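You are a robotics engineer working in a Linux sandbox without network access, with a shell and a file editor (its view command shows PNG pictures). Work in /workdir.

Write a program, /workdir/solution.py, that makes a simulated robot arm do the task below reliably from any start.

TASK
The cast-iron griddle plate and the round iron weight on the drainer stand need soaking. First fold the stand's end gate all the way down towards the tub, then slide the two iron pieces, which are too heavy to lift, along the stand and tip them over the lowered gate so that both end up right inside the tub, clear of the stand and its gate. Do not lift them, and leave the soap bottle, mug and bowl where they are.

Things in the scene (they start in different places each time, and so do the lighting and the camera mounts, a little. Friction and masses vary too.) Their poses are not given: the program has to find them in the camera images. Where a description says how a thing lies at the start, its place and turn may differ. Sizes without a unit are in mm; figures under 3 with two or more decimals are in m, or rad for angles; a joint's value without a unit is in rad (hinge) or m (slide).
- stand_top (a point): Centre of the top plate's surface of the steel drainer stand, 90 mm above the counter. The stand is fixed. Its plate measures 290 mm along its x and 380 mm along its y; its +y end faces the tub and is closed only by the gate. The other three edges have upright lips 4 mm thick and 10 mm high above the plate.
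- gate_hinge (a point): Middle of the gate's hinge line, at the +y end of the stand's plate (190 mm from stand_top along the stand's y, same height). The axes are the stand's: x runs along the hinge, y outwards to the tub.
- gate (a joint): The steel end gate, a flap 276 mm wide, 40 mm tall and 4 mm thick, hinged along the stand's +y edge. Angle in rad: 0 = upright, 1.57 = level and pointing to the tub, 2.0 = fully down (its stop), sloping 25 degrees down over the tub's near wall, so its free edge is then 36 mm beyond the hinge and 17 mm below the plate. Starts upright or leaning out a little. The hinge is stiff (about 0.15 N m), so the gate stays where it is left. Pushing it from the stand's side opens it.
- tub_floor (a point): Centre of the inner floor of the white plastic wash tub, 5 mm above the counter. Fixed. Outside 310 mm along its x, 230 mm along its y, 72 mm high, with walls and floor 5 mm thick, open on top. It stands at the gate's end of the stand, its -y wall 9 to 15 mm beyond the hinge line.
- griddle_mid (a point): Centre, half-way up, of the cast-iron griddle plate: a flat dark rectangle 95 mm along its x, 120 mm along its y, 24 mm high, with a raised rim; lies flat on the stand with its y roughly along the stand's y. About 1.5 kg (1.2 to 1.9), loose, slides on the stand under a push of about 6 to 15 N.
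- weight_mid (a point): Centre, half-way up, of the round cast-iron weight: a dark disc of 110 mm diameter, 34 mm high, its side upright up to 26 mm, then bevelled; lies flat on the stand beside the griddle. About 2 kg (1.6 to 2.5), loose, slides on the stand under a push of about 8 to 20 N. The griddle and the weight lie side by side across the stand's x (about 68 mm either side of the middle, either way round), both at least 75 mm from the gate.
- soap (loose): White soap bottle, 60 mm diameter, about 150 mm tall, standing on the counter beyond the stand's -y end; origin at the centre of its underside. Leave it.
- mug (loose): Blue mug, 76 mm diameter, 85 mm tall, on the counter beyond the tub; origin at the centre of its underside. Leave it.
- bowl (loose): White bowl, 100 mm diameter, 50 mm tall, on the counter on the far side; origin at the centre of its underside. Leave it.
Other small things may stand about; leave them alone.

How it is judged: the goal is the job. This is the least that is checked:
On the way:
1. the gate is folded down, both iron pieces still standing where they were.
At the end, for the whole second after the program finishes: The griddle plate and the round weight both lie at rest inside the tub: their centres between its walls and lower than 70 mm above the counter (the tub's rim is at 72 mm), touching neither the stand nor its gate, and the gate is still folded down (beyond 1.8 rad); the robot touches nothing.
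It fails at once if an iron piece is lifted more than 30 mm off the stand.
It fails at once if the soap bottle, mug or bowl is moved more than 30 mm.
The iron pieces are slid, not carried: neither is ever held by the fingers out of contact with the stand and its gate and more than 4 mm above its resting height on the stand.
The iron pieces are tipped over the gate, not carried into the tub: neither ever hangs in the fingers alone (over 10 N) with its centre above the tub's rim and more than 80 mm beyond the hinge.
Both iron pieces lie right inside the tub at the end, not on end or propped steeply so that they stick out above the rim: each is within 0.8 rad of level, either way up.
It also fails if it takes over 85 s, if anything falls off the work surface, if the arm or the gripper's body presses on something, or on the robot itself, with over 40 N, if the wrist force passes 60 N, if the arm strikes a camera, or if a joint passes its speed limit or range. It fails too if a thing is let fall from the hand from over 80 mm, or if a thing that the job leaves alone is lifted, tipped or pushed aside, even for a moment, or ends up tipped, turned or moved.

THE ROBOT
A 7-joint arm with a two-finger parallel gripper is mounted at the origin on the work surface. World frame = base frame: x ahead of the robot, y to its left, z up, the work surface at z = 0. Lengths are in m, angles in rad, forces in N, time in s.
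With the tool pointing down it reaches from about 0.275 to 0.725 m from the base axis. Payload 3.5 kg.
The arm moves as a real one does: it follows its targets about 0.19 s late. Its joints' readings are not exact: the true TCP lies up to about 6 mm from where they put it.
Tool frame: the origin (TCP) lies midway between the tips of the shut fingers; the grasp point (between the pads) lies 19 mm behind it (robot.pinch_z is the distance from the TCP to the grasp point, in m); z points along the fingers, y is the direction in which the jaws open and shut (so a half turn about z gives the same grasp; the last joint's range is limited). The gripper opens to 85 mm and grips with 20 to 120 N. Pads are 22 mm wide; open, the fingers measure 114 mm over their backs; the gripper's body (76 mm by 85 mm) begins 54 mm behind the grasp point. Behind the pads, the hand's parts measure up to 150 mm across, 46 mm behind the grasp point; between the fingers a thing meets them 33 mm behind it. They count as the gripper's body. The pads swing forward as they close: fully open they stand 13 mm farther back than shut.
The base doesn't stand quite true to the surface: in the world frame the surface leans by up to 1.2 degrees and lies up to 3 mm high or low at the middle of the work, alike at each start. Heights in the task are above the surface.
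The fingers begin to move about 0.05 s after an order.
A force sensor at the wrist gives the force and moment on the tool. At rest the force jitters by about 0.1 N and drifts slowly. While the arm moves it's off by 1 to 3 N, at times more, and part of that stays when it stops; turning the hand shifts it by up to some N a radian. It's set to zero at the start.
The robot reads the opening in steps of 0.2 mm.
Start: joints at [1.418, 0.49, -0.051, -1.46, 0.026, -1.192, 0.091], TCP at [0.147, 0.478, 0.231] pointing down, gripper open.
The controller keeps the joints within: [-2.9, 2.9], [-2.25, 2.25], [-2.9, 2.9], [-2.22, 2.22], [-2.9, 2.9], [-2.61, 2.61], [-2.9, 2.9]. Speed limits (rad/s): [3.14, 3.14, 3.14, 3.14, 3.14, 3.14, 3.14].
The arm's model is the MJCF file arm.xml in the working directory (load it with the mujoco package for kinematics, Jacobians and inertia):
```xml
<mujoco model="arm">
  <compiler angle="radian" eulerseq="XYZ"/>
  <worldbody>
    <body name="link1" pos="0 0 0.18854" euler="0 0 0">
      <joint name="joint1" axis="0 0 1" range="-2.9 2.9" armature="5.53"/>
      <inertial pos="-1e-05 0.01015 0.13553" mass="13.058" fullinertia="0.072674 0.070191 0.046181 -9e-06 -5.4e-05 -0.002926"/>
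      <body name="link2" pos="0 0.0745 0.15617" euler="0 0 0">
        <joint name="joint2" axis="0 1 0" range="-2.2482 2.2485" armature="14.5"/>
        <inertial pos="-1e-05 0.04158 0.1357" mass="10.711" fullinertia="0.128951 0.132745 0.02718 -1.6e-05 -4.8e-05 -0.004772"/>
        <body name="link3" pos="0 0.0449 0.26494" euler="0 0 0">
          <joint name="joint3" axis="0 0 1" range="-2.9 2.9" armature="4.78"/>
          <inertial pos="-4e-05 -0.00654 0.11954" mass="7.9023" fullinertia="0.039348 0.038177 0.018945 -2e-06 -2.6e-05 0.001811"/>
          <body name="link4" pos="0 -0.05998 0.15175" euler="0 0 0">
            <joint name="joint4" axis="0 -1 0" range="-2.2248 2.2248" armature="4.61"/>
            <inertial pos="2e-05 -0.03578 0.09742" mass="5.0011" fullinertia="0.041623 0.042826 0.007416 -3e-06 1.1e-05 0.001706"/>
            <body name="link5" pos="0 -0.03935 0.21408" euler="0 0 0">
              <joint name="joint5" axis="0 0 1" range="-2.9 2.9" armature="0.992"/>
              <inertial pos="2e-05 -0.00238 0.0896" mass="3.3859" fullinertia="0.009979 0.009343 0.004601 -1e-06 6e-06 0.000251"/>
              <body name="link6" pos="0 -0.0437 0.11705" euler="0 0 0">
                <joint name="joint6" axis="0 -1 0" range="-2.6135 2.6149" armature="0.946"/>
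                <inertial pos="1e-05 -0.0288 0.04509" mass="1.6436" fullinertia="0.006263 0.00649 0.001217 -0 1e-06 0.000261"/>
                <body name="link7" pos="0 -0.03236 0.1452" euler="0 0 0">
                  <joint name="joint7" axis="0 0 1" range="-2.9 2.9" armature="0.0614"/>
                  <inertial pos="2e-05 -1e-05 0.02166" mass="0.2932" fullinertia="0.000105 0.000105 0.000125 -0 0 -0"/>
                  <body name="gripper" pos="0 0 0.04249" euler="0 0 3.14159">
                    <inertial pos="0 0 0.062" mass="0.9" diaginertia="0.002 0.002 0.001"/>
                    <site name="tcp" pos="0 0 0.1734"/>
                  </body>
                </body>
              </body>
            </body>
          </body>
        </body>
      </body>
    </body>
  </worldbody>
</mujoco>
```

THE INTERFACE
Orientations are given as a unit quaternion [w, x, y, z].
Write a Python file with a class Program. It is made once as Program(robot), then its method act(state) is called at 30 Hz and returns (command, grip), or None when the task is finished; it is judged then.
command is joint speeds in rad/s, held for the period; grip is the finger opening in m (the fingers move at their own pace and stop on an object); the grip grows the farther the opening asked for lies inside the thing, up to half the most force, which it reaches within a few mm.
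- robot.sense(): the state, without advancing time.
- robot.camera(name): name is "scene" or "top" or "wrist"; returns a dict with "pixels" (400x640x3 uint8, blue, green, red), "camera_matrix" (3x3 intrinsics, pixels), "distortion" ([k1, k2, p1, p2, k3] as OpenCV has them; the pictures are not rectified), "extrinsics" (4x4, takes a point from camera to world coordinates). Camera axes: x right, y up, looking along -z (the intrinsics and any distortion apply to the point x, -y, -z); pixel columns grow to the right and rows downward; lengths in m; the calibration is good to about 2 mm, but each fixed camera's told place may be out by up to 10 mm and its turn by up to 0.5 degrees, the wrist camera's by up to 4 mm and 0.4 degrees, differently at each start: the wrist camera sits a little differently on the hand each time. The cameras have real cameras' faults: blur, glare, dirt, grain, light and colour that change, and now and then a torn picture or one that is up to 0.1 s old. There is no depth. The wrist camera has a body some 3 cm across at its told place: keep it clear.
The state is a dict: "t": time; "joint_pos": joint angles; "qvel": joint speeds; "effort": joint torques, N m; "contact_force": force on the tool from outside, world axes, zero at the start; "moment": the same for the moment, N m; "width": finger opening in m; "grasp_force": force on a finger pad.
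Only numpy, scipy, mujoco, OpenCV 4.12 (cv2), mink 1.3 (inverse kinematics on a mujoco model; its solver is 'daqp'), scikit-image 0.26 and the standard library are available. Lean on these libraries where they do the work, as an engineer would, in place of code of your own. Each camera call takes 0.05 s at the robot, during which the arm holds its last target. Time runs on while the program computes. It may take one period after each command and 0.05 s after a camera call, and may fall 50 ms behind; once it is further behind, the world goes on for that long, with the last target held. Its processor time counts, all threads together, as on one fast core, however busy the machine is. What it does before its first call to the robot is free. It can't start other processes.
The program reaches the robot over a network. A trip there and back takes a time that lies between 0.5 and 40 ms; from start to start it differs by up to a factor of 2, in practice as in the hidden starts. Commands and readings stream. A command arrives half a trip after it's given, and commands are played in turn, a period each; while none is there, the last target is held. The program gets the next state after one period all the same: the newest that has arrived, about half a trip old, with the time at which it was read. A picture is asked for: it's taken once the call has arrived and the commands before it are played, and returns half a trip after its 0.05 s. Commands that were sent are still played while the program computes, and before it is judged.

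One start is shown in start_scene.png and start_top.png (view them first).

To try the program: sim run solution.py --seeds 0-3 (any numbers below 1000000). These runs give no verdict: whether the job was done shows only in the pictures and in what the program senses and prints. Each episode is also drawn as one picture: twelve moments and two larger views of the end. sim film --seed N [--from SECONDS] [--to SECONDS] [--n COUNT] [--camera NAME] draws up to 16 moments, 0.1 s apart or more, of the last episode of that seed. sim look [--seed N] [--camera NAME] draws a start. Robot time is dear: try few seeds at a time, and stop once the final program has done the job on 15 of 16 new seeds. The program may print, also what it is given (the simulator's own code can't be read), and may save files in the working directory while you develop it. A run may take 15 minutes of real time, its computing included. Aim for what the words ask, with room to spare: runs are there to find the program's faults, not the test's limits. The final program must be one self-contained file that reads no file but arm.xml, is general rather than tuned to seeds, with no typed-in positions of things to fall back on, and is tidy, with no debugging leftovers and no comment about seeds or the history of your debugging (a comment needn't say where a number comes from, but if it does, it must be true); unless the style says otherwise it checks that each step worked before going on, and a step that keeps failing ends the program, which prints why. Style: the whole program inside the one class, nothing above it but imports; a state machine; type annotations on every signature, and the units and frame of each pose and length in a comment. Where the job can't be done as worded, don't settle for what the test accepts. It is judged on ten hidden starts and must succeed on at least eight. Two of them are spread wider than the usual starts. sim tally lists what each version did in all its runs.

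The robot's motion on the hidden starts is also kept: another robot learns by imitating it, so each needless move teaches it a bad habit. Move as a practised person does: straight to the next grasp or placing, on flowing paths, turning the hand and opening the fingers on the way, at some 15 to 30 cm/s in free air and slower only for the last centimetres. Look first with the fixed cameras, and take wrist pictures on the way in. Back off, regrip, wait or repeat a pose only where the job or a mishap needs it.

View /workdir/start_scene.png

View /workdir/start_top.png

```bash
cd /workdir; ls -la; sim --help; sim run --help; sim look --help; sim film --help; nproc; python -V
```

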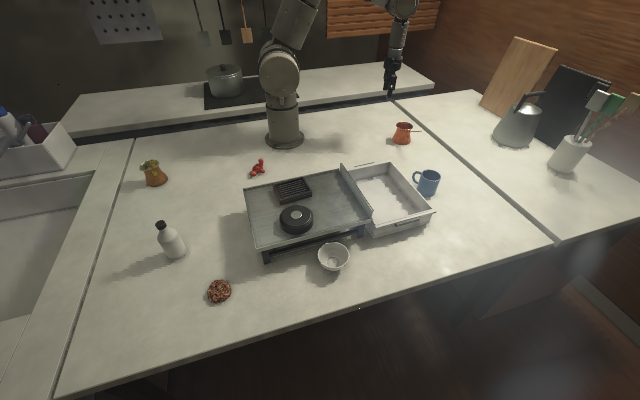

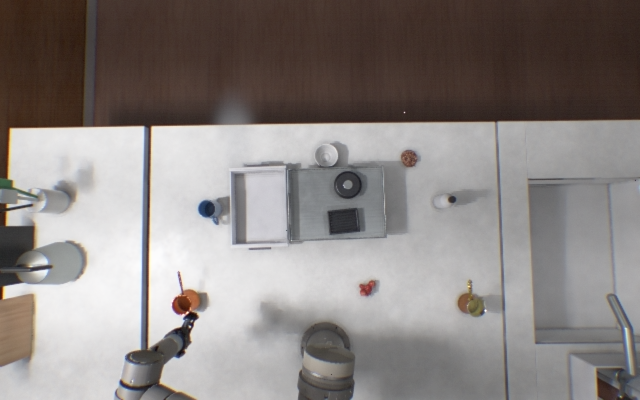

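```text
total 536
drwxr-xr-x  3 agent agent   4096 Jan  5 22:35 .
drwxr-xr-x 23 root  root    4096 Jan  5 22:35 ..
-rw-r--r--  1 agent agent   2442 Jan  1  1970 arm.xml
drwxr-xr-x  2 agent agent   4096 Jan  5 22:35 pics
-rw-r--r--  1 agent agent 253419 Jan  1  1970 start_scene.png
-rw-r--r--  1 agent agent 276403 Jan  1  1970 start_top.png
usage: sim [-h] {run,look,film,tally} ...

positional arguments:
  {run,look,film,tally}

options:
  -h, --help            show this help message and exit
usage: sim run [-h] [--seeds SEEDS] [--film] program

positional arguments:
  program

options:
  -h, --help     show this help message and exit
  --seeds SEEDS
  --film
usage: sim look [-h] [--seed SEED] [--camera CAMERA]

options:
  -h, --help       show this help message and exit
  --seed SEED
  --camera CAMERA
usage: sim film [-h] [--seed SEED] [--from START] [--to STOP] [--n N]
                [--camera CAMERA]

options:
  -h, --help       show this help message and exit
  --seed SEED
  --from START
  --to STOP
  --n N
  --camera CAMERA
4
Python 3.13.15
```

```bash
cd /workdir; mkdir -p data; cat > grab.py <<'E'
import numpy as np, pickle, time, os
class Program:
    def __init__(s, robot):
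        s.r=robot
    def act(s, st):
        d={n:[s.r.camera(n) for _ in range(2)] for n in ('top','scene','wrist')}
        d['st']=st
        print(st, s.r.pinch_z, [a for a in dir(s.r) if not a.startswith('_')])
        for n in ('top','scene','wrist'):
            print(n,{k:np.round(v,3).tolist() for k,v in d[n][0].items() if k!='pixels'})
        f='data/g_%d.pkl'%int(abs(np.array(d['top'][0]['extrinsics'])[0,3])*1e6)
        pickle.dump(d,open(f,'wb')); print(f)
        return None
E
sim run grab.py --seeds 0-5; ls data pics
```

```text
seed 0: ran (1.63 s)
  peaks (forces smoothed over 0.04 s; joint_speed as a share of its limit): {'wrist_N': 0.18, 'joint_speed': 0.0}
  printed:
    {'t': 0.0, 'joint_pos': array([ 1.41839247,  0.49776264, -0.04883484, -1.46027597,  0.02671938,
           -1.1923069 ,  0.09114226]), 'qvel': array([-1.95496521e-03,  3.37707379e-05, -1.45963789e-03, -2.18750572e-04,
            2.49300718e-03,  5.05997254e-03,  2.55307588e-04]), 'effort': array([-1.37773450e-01, -6.47690206e+01, -7.63777934e+00,  2.71244276e+01,
           -1.97478426e+00, -1.63067186e-01,  3.90178807e-03]), 'contact_force': array([0., 0., 0.]), 'moment': array([-0.00186486, -0.00120626, -0.00280505]), 'grasp_force': 0.0, 'width': 0.08541} 0.0187 ['MotionError', 'camera', 'pinch_z', 'sense']
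    top {'camera_matrix': [[361.758, 0.0, 316.233], [0.0, 361.308, 201.15], [0.0, 0.0, 1.0]], 'distortion': [-0.055, 0.062, -0.0, 0.002, -0.021], 'extrinsics': [[-0.01, 0.996, -0.085, 0.512], [-1.0, -0.011, -0.01, -0.002], [-0.01, 0.084, 0.996, 1.504], [0.0, 0.0, 0.0, 1.0]]}
    scene {'camera_matrix': [[276.815, 0.0, 319.5], [0.0, 276.815, 199.5], [0.0, 0.0, 1.0]], 'distortion': [0.001, -0.0, 0.0, 0.0, 0.0], 'extrinsics': [[0.353, -0.685, 0.637, 1.241], [0.935, 0.247, -0.253, -0.222], [0.016, 0.685, 0.728, 0.799], [0.0, 0.0, 0.0, 1.0]]}
    wrist {'camera_matrix': [[360.333, 0.0, 320.333], [0.0, 360.167, 199.833], [0.0, 0.0, 1.0]], 'distortion': [-0.028, 0.018, 0.0, 0.0, 0.0], 'extrinsics': [[0.956, 0.281, 0.08, 0.151], [-0.292, 0.92, 0.259, 0.546], [-0.001, -0.272, 0.962, 0.369], [0.0, 0.0, 0.0, 1.0]]}
    data/g_511657.pkl
seed 1: ran (1.62 s)
  peaks (forces smoothed over 0.04 s; joint_speed as a share of its limit): {'wrist_N': 0.18, 'joint_speed': 0.0}
  printed:
    {'t': 0.0, 'joint_pos': array([ 1.41841977,  0.49778766, -0.04887292, -1.46030314,  0.02672709,
           -1.19223469,  0.0910883 ]), 'qvel': array([-0.00148536,  0.0012264 ,  0.00466729,  0.00255942,  0.00289612,
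            0.00262235,  0.00117535]), 'effort': array([-1.37221323e-01, -6.47649122e+01, -7.63580431e+00,  2.71293181e+01,
           -1.97112460e+00, -1.61489292e-01,  3.83746236e-03]), 'contact_force': array([0., 0., 0.]), 'moment': array([ 0.00276805, -0.00633318,  0.00187374]), 'grasp_force': 0.0, 'width': 0.08541} 0.0187 ['MotionError', 'camera', 'pinch_z', 'sense']
    top {'camera_matrix': [[361.758, 0.0, 316.233], [0.0, 361.308, 201.15], [0.0, 0.0, 1.0]], 'distortion': [-0.055, 0.062, -0.0, 0.002, -0.021], 'extrinsics': [[-0.02, 0.996, -0.092, 0.489], [-1.0, -0.022, -0.016, 0.01], [-0.018, 0.092, 0.996, 1.522], [0.0, 0.0, 0.0, 1.0]]}
    scene {'camera_matrix': [[276.815, 0.0, 319.5], [0.0, 276.815, 199.5], [0.0, 0.0, 1.0]], 'distortion': [0.001, -0.0, 0.0, 0.0, 0.0], 'extrinsics': [[0.387, -0.657, 0.647, 1.245], [0.922, 0.261, -0.286, -0.242], [0.02, 0.707, 0.707, 0.756], [0.0, 0.0, 0.0, 1.0]]}
    wrist {'camera_matrix': [[360.333, 0.0, 320.333], [0.0, 360.167, 199.833], [0.0, 0.0, 1.0]], 'distortion': [-0.028, 0.018, 0.0, 0.0, 0.0], 'extrinsics': [[0.956, 0.281, 0.08, 0.151], [-0.292, 0.92, 0.259, 0.546], [-0.001, -0.272, 0.962, 0.369], [0.0, 0.0, 0.0, 1.0]]}
    data/g_489226.pkl
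seed 2: ran (1.63 s)
  peaks (forces smoothed over 0.04 s; joint_speed as a share of its limit): {'wrist_N': 0.18, 'joint_speed': 0.0}
  printed:
    {'t': 0.0, 'joint_pos': array([ 1.41845651,  0.49778859, -0.04885536, -1.46027851,  0.02669739,
           -1.19221279,  0.09110649]), 'qvel': array([ 0.0032583 ,  0.00250771,  0.0031245 , -0.00255995,  0.00249969,
            0.00098375,  0.00018266]), 'effort': array([-1.37847566e-01, -6.47686832e+01, -7.64194456e+00,  2.71243827e+01,
           -1.97365873e+00, -1.62788358e-01, -5.42041511e-04]), 'contact_force': array([0., 0., 0.]), 'moment': array([ 0.00069712,  0.00363694, -0.00198082]), 'grasp_force': 0.0, 'width': 0.08541} 0.0187 ['MotionError', 'camera', 'pinch_z', 'sense']
    top {'camera_matrix': [[361.758, 0.0, 316.233], [0.0, 361.308, 201.15], [0.0, 0.0, 1.0]], 'distortion': [-0.055, 0.062, -0.0, 0.002, -0.021], 'extrinsics': [[0.014, 0.996, -0.091, 0.504], [-1.0, 0.015, 0.007, 0.025], [0.009, 0.091, 0.996, 1.532], [0.0, 0.0, 0.0, 1.0]]}
    scene {'camera_matrix': [[276.815, 0.0, 319.5], [0.0, 276.815, 199.5], [0.0, 0.0, 1.0]], 'distortion': [0.001, -0.0, 0.0, 0.0, 0.0], 'extrinsics': [[0.342, -0.682, 0.646, 1.259], [0.94, 0.25, -0.234, -0.213], [-0.002, 0.687, 0.726, 0.781], [0.0, 0.0, 0.0, 1.0]]}
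    wrist {'camera_matrix': [[360.333, 0.0, 320.333], [0.0, 360.167, 199.833], [0.0, 0.0, 1.0]], 'distortion': [-0.028, 0.018, 0.0, 0.0, 0.0], 'extrinsics': [[0.956, 0.281, 0.08, 0.151], [-0.292, 0.92, 0.259, 0.546], [-0.001, -0.272, 0.962, 0.369], [0.0, 0.0, 0.0, 1.0]]}
    data/g_504174.pkl
seed 3: ran (1.63 s)
  peaks (forces smoothed over 0.04 s; joint_speed as a share of its limit): {'wrist_N': 0.18, 'joint_speed': 0.0}
  printed:
    {'t': 0.0, 'joint_pos': array([ 1.41843003,  0.49778368, -0.04888262, -1.46028162,  0.02676383,
           -1.19224907,  0.0911151 ]), 'qvel': array([ 0.00158201,  0.00314151,  0.00056623, -0.00181224,  0.00094383,
           -0.00176925, -0.00023613]), 'effort': array([-1.33676521e-01, -6.47669288e+01, -7.63979964e+00,  2.71206308e+01,
           -1.97376554e+00, -1.60403769e-01,  4.69489248e-03]), 'contact_force': array([0., 0., 0.]), 'moment': array([-0.00184226, -0.00256107, -0.00391633]), 'grasp_force': 0.0, 'width': 0.08541} 0.0187 ['MotionError', 'camera', 'pinch_z', 'sense']
    top {'camera_matrix': [[361.758, 0.0, 316.233], [0.0, 361.308, 201.15], [0.0, 0.0, 1.0]], 'distortion': [-0.055, 0.062, -0.0, 0.002, -0.021], 'extrinsics': [[0.024, 0.998, -0.065, 0.517], [-1.0, 0.022, -0.017, 0.008], [-0.015, 0.065, 0.998, 1.531], [0.0, 0.0, 0.0, 1.0]]}
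    scene {'camera_matrix': [[276.815, 0.0, 319.5], [0.0, 276.815, 199.5], [0.0, 0.0, 1.0]], 'distortion': [0.001, -0.0, 0.0, 0.0, 0.0], 'extrinsics': [[0.352, -0.681, 0.642, 1.259], [0.936, 0.253, -0.245, -0.227], [0.004, 0.687, 0.727, 0.782], [0.0, 0.0, 0.0, 1.0]]}
    wrist {'camera_matrix': [[360.333, 0.0, 320.333], [0.0, 360.167, 199.833], [0.0, 0.0, 1.0]], 'distortion': [-0.028, 0.018, 0.0, 0.0, 0.0], 'extrinsics': [[0.956, 0.281, 0.08, 0.151], [-0.292, 0.92, 0.259, 0.546], [-0.001, -0.272, 0.962, 0.369], [0.0, 0.0, 0.0, 1.0]]}
    data/g_516739.pkl
seed 4: ran (1.62 s)
  peaks (forces smoothed over 0.04 s; joint_speed as a share of its limit): {'wrist_N': 0.18, 'joint_speed': 0.0}
  printed:
    {'t': 0.0, 'joint_pos': array([ 1.4184262 ,  0.49778881, -0.04886307, -1.46025973,  0.02673278,
           -1.19225093,  0.09105586]), 'qvel': array([ 3.27918636e-04, -6.23130567e-05, -2.74340909e-04,  5.38631974e-04,
            2.17549668e-03, -4.58566114e-04, -2.44453742e-04]), 'effort': array([-1.36373214e-01, -6.47720082e+01, -7.64130096e+00,  2.71251362e+01,
           -1.97563448e+00, -1.57379799e-01, -1.53728867e-03]), 'contact_force': array([0., 0., 0.]), 'moment': array([ 0.00727425, -0.00522467,  0.00781172]), 'grasp_force': 0.0, 'width': 0.08541} 0.0187 ['MotionError', 'camera', 'pinch_z', 'sense']
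    top {'camera_matrix': [[361.758, 0.0, 316.233], [0.0, 361.308, 201.15], [0.0, 0.0, 1.0]], 'distortion': [-0.055, 0.062, -0.0, 0.002, -0.021], 'extrinsics': [[0.009, 0.995, -0.095, 0.491], [-1.0, 0.007, -0.025, -0.004], [-0.024, 0.095, 0.995, 1.523], [0.0, 0.0, 0.0, 1.0]]}
    scene {'camera_matrix': [[276.815, 0.0, 319.5], [0.0, 276.815, 199.5], [0.0, 0.0, 1.0]], 'distortion': [0.001, -0.0, 0.0, 0.0, 0.0], 'extrinsics': [[0.349, -0.661, 0.664, 1.256], [0.937, 0.245, -0.249, -0.203], [0.002, 0.709, 0.705, 0.785], [0.0, 0.0, 0.0, 1.0]]}
    wrist {'camera_matrix': [[360.333, 0.0, 320.333], [0.0, 360.167, 199.833], [0.0, 0.0, 1.0]], 'distortion': [-0.028, 0.018, 0.0, 0.0, 0.0], 'extrinsics': [[0.956, 0.281, 0.08, 0.151], [-0.292, 0.92, 0.259, 0.546], [-0.001, -0.272, 0.962, 0.369], [0.0, 0.0, 0.0, 1.0]]}
    data/g_491105.pkl
seed 5: ran (1.62 s)
  peaks (forces smoothed over 0.04 s; joint_speed as a share of its limit): {'wrist_N': 0.18, 'joint_speed': 0.0}
  printed:
    {'t': 0.0, 'joint_pos': array([ 1.41843209,  0.49775986, -0.04887017, -1.46032325,  0.02673797,
           -1.19228524,  0.09104759]), 'qvel': array([-0.00031872, -0.0014829 ,  0.00217653, -0.00026881,  0.00235937,
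           -0.00386557, -0.00210637]), 'effort': array([-1.34659632e-01, -6.47730060e+01, -7.63753559e+00,  2.71187397e+01,
           -1.97637584e+00, -1.63808660e-01,  5.57834340e-03]), 'contact_force': array([0., 0., 0.]), 'moment': array([-0.00061476,  0.00164551,  0.00263777]), 'grasp_force': 0.0, 'width': 0.08541} 0.0187 ['MotionError', 'camera', 'pinch_z', 'sense']
    top {'camera_matrix': [[361.758, 0.0, 316.233], [0.0, 361.308, 201.15], [0.0, 0.0, 1.0]], 'distortion': [-0.055, 0.062, -0.0, 0.002, -0.021], 'extrinsics': [[-0.019, 0.996, -0.082, 0.501], [-1.0, -0.019, 0.004, 0.021], [0.002, 0.082, 0.997, 1.512], [0.0, 0.0, 0.0, 1.0]]}
    scene {'camera_matrix': [[276.815, 0.0, 319.5], [0.0, 276.815, 199.5], [0.0, 0.0, 1.0]], 'distortion': [0.001, -0.0, 0.0, 0.0, 0.0], 'extrinsics': [[0.354, -0.682, 0.641, 1.249], [0.935, 0.242, -0.259, -0.232], [0.022, 0.691, 0.723, 0.783], [0.0, 0.0, 0.0, 1.0]]}
    wrist {'camera_matrix': [[360.333, 0.0, 320.333], [0.0, 360.167, 199.833], [0.0, 0.0, 1.0]], 'distortion': [-0.028, 0.018, 0.0, 0.0, 0.0], 'extrinsics': [[0.956, 0.281, 0.08, 0.151], [-0.292, 0.92, 0.259, 0.546], [-0.001, -0.272, 0.962, 0.369], [0.0, 0.0, 0.0, 1.0]]}
    data/g_501245.pkl
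6 run
data:
g_489226.pkl
g_491105.pkl
g_501245.pkl
g_504174.pkl
g_511657.pkl
g_516739.pkl

pics:
```

```bash
cd /workdir; i=0; for f in 511657 489226 504174 516739 491105 501245; do mv data/g_$f.pkl data/s$i.pkl; i=$((i+1)); done
cat > v.py <<'E'
import pickle,cv2,numpy as np
T=[];S=[]
for i in range(6):
    d=pickle.load(open(f'data/s{i}.pkl','rb'))
    T.append(cv2.resize(d['top'][0]['pixels'][130:280,190:430],None,fx=3,fy=3,interpolation=cv2.INTER_CUBIC))
    S.append(cv2.resize(d['scene'][0]['pixels'][130:280,215:455],None,fx=3,fy=3,interpolation=cv2.INTER_CUBIC))
g=lambda T:np.vstack([np.hstack(T[i:i+2]) for i in (0,2,4)])
cv2.imwrite('t.png',g(T));cv2.imwrite('s.png',g(S));cv2.imwrite('w.png',d['wrist'][0]['pixels'])
E
python v.py
```

View /workdir/t.png

View /workdir/s.png

View /workdir/w.png

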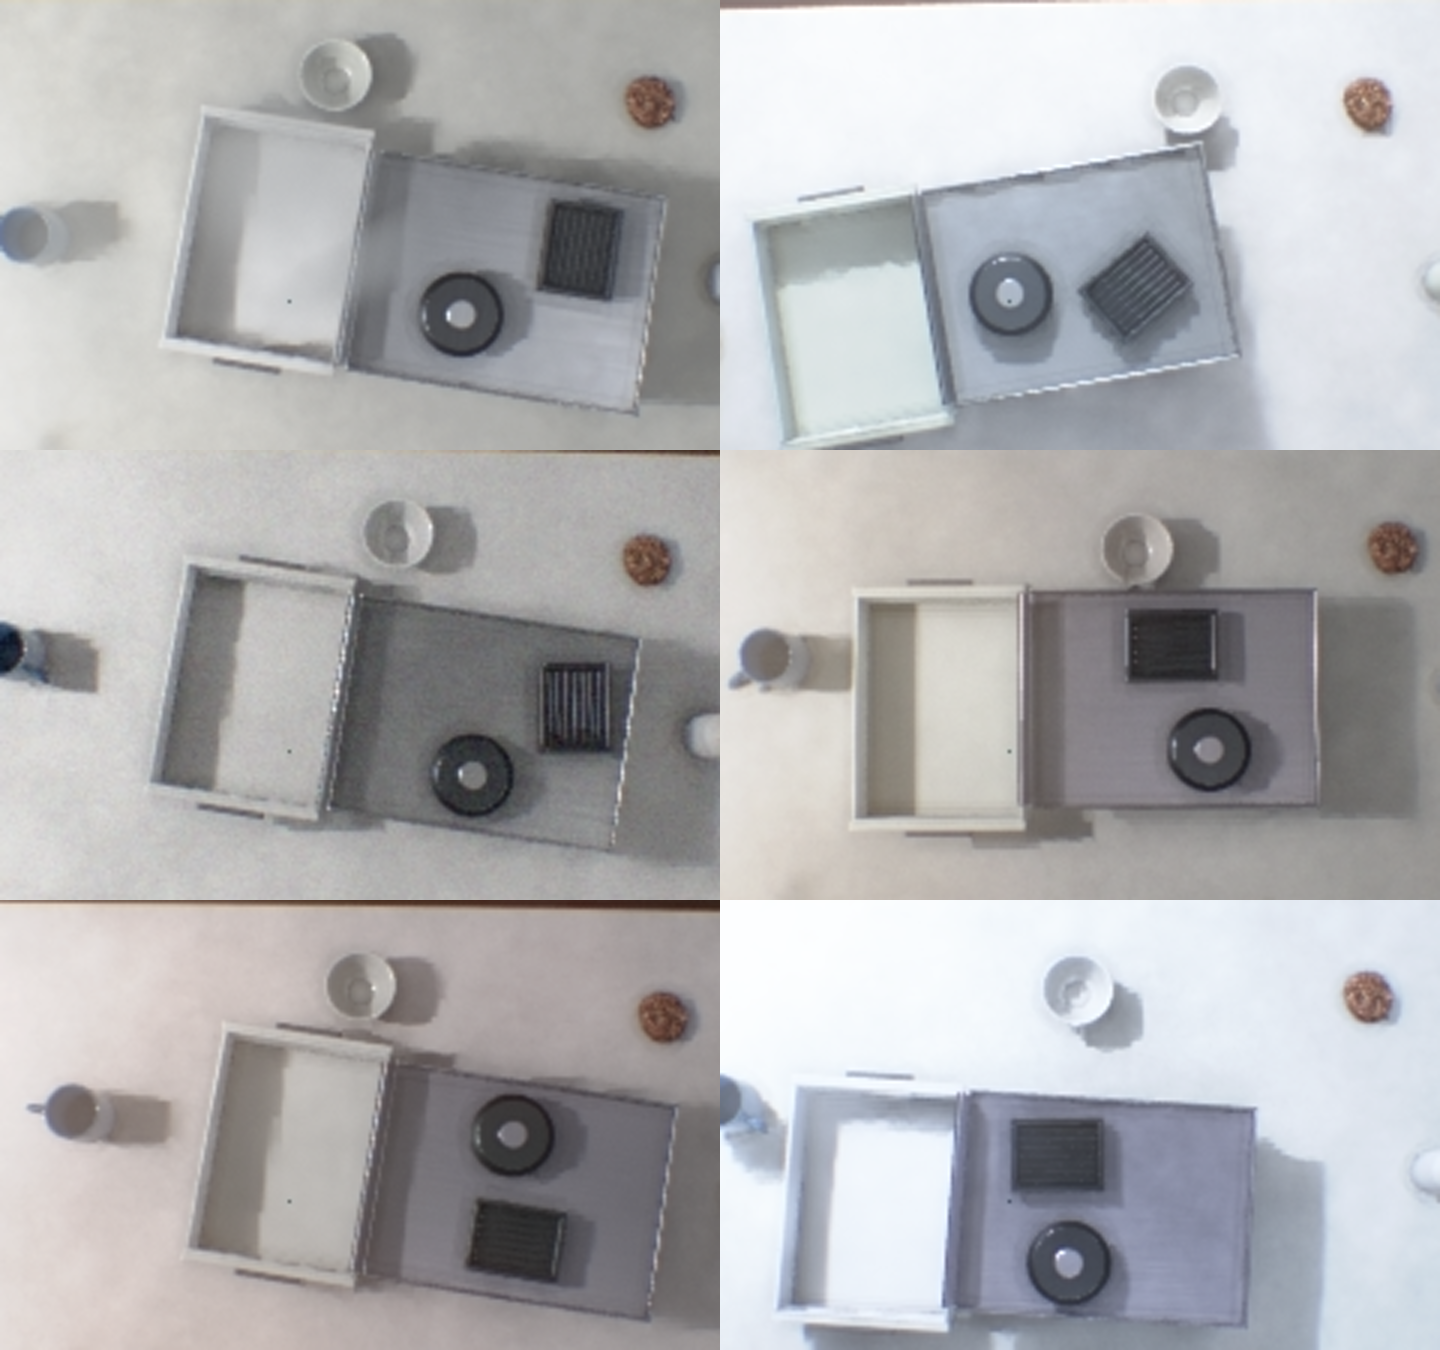

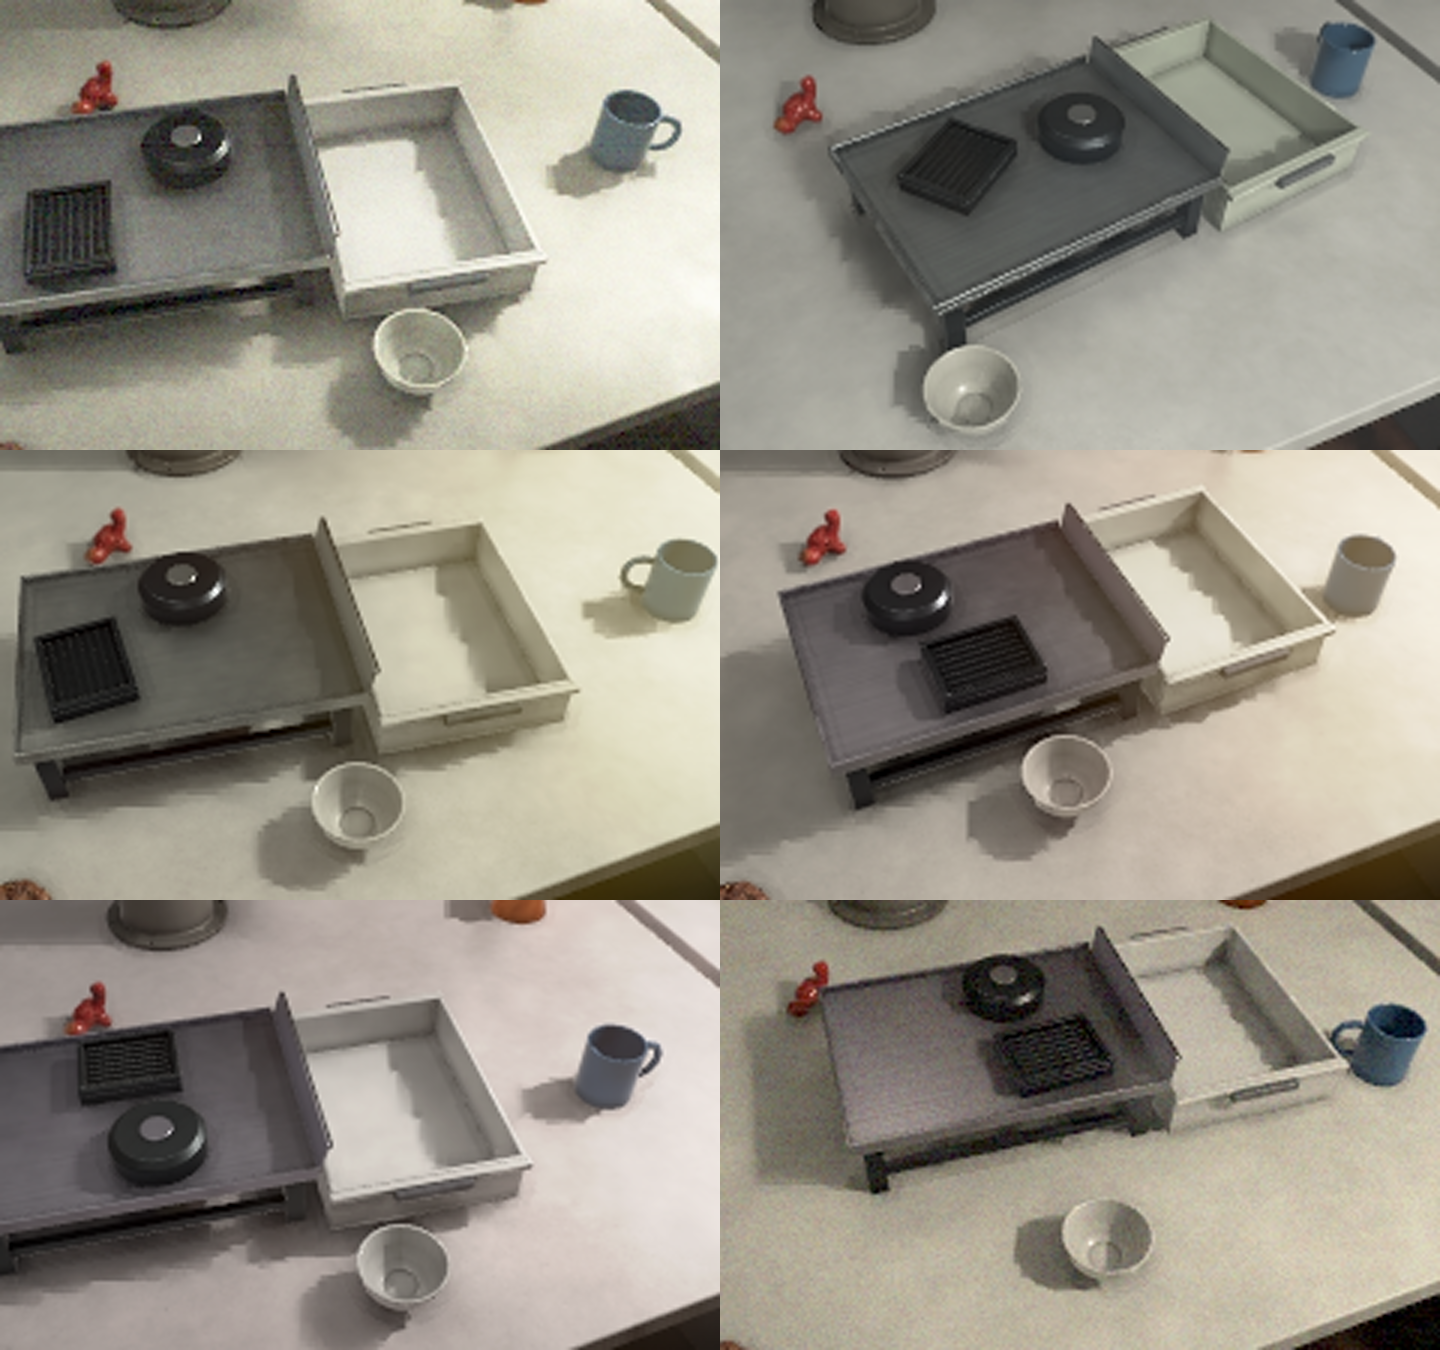

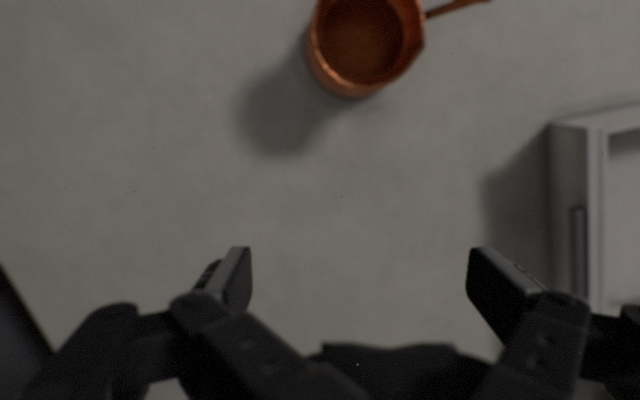

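```bash
cd /workdir; time sim look --seed 6 --camera top; ls pics; for i in $(seq 7 35); do sim look --seed $i --camera top >/dev/null; done; ls pics | head; sim tally
```

```text
picture: /workdir/pics/look_1.png
look_1.png
look_1.png
look_10.png
look_11.png
look_12.png
look_13.png
look_14.png
look_15.png
look_16.png
look_17.png
look_18.png
version 1, grab.py: 6 runs, on seeds 0-5; peak wrist force 0 N, highest fall 0 mm, largest shift of a thing to be left alone 0 mm
The program as it stands hasn't run.

real	0m1.885s
user	0m0.023s
sys	0m0.004s
```

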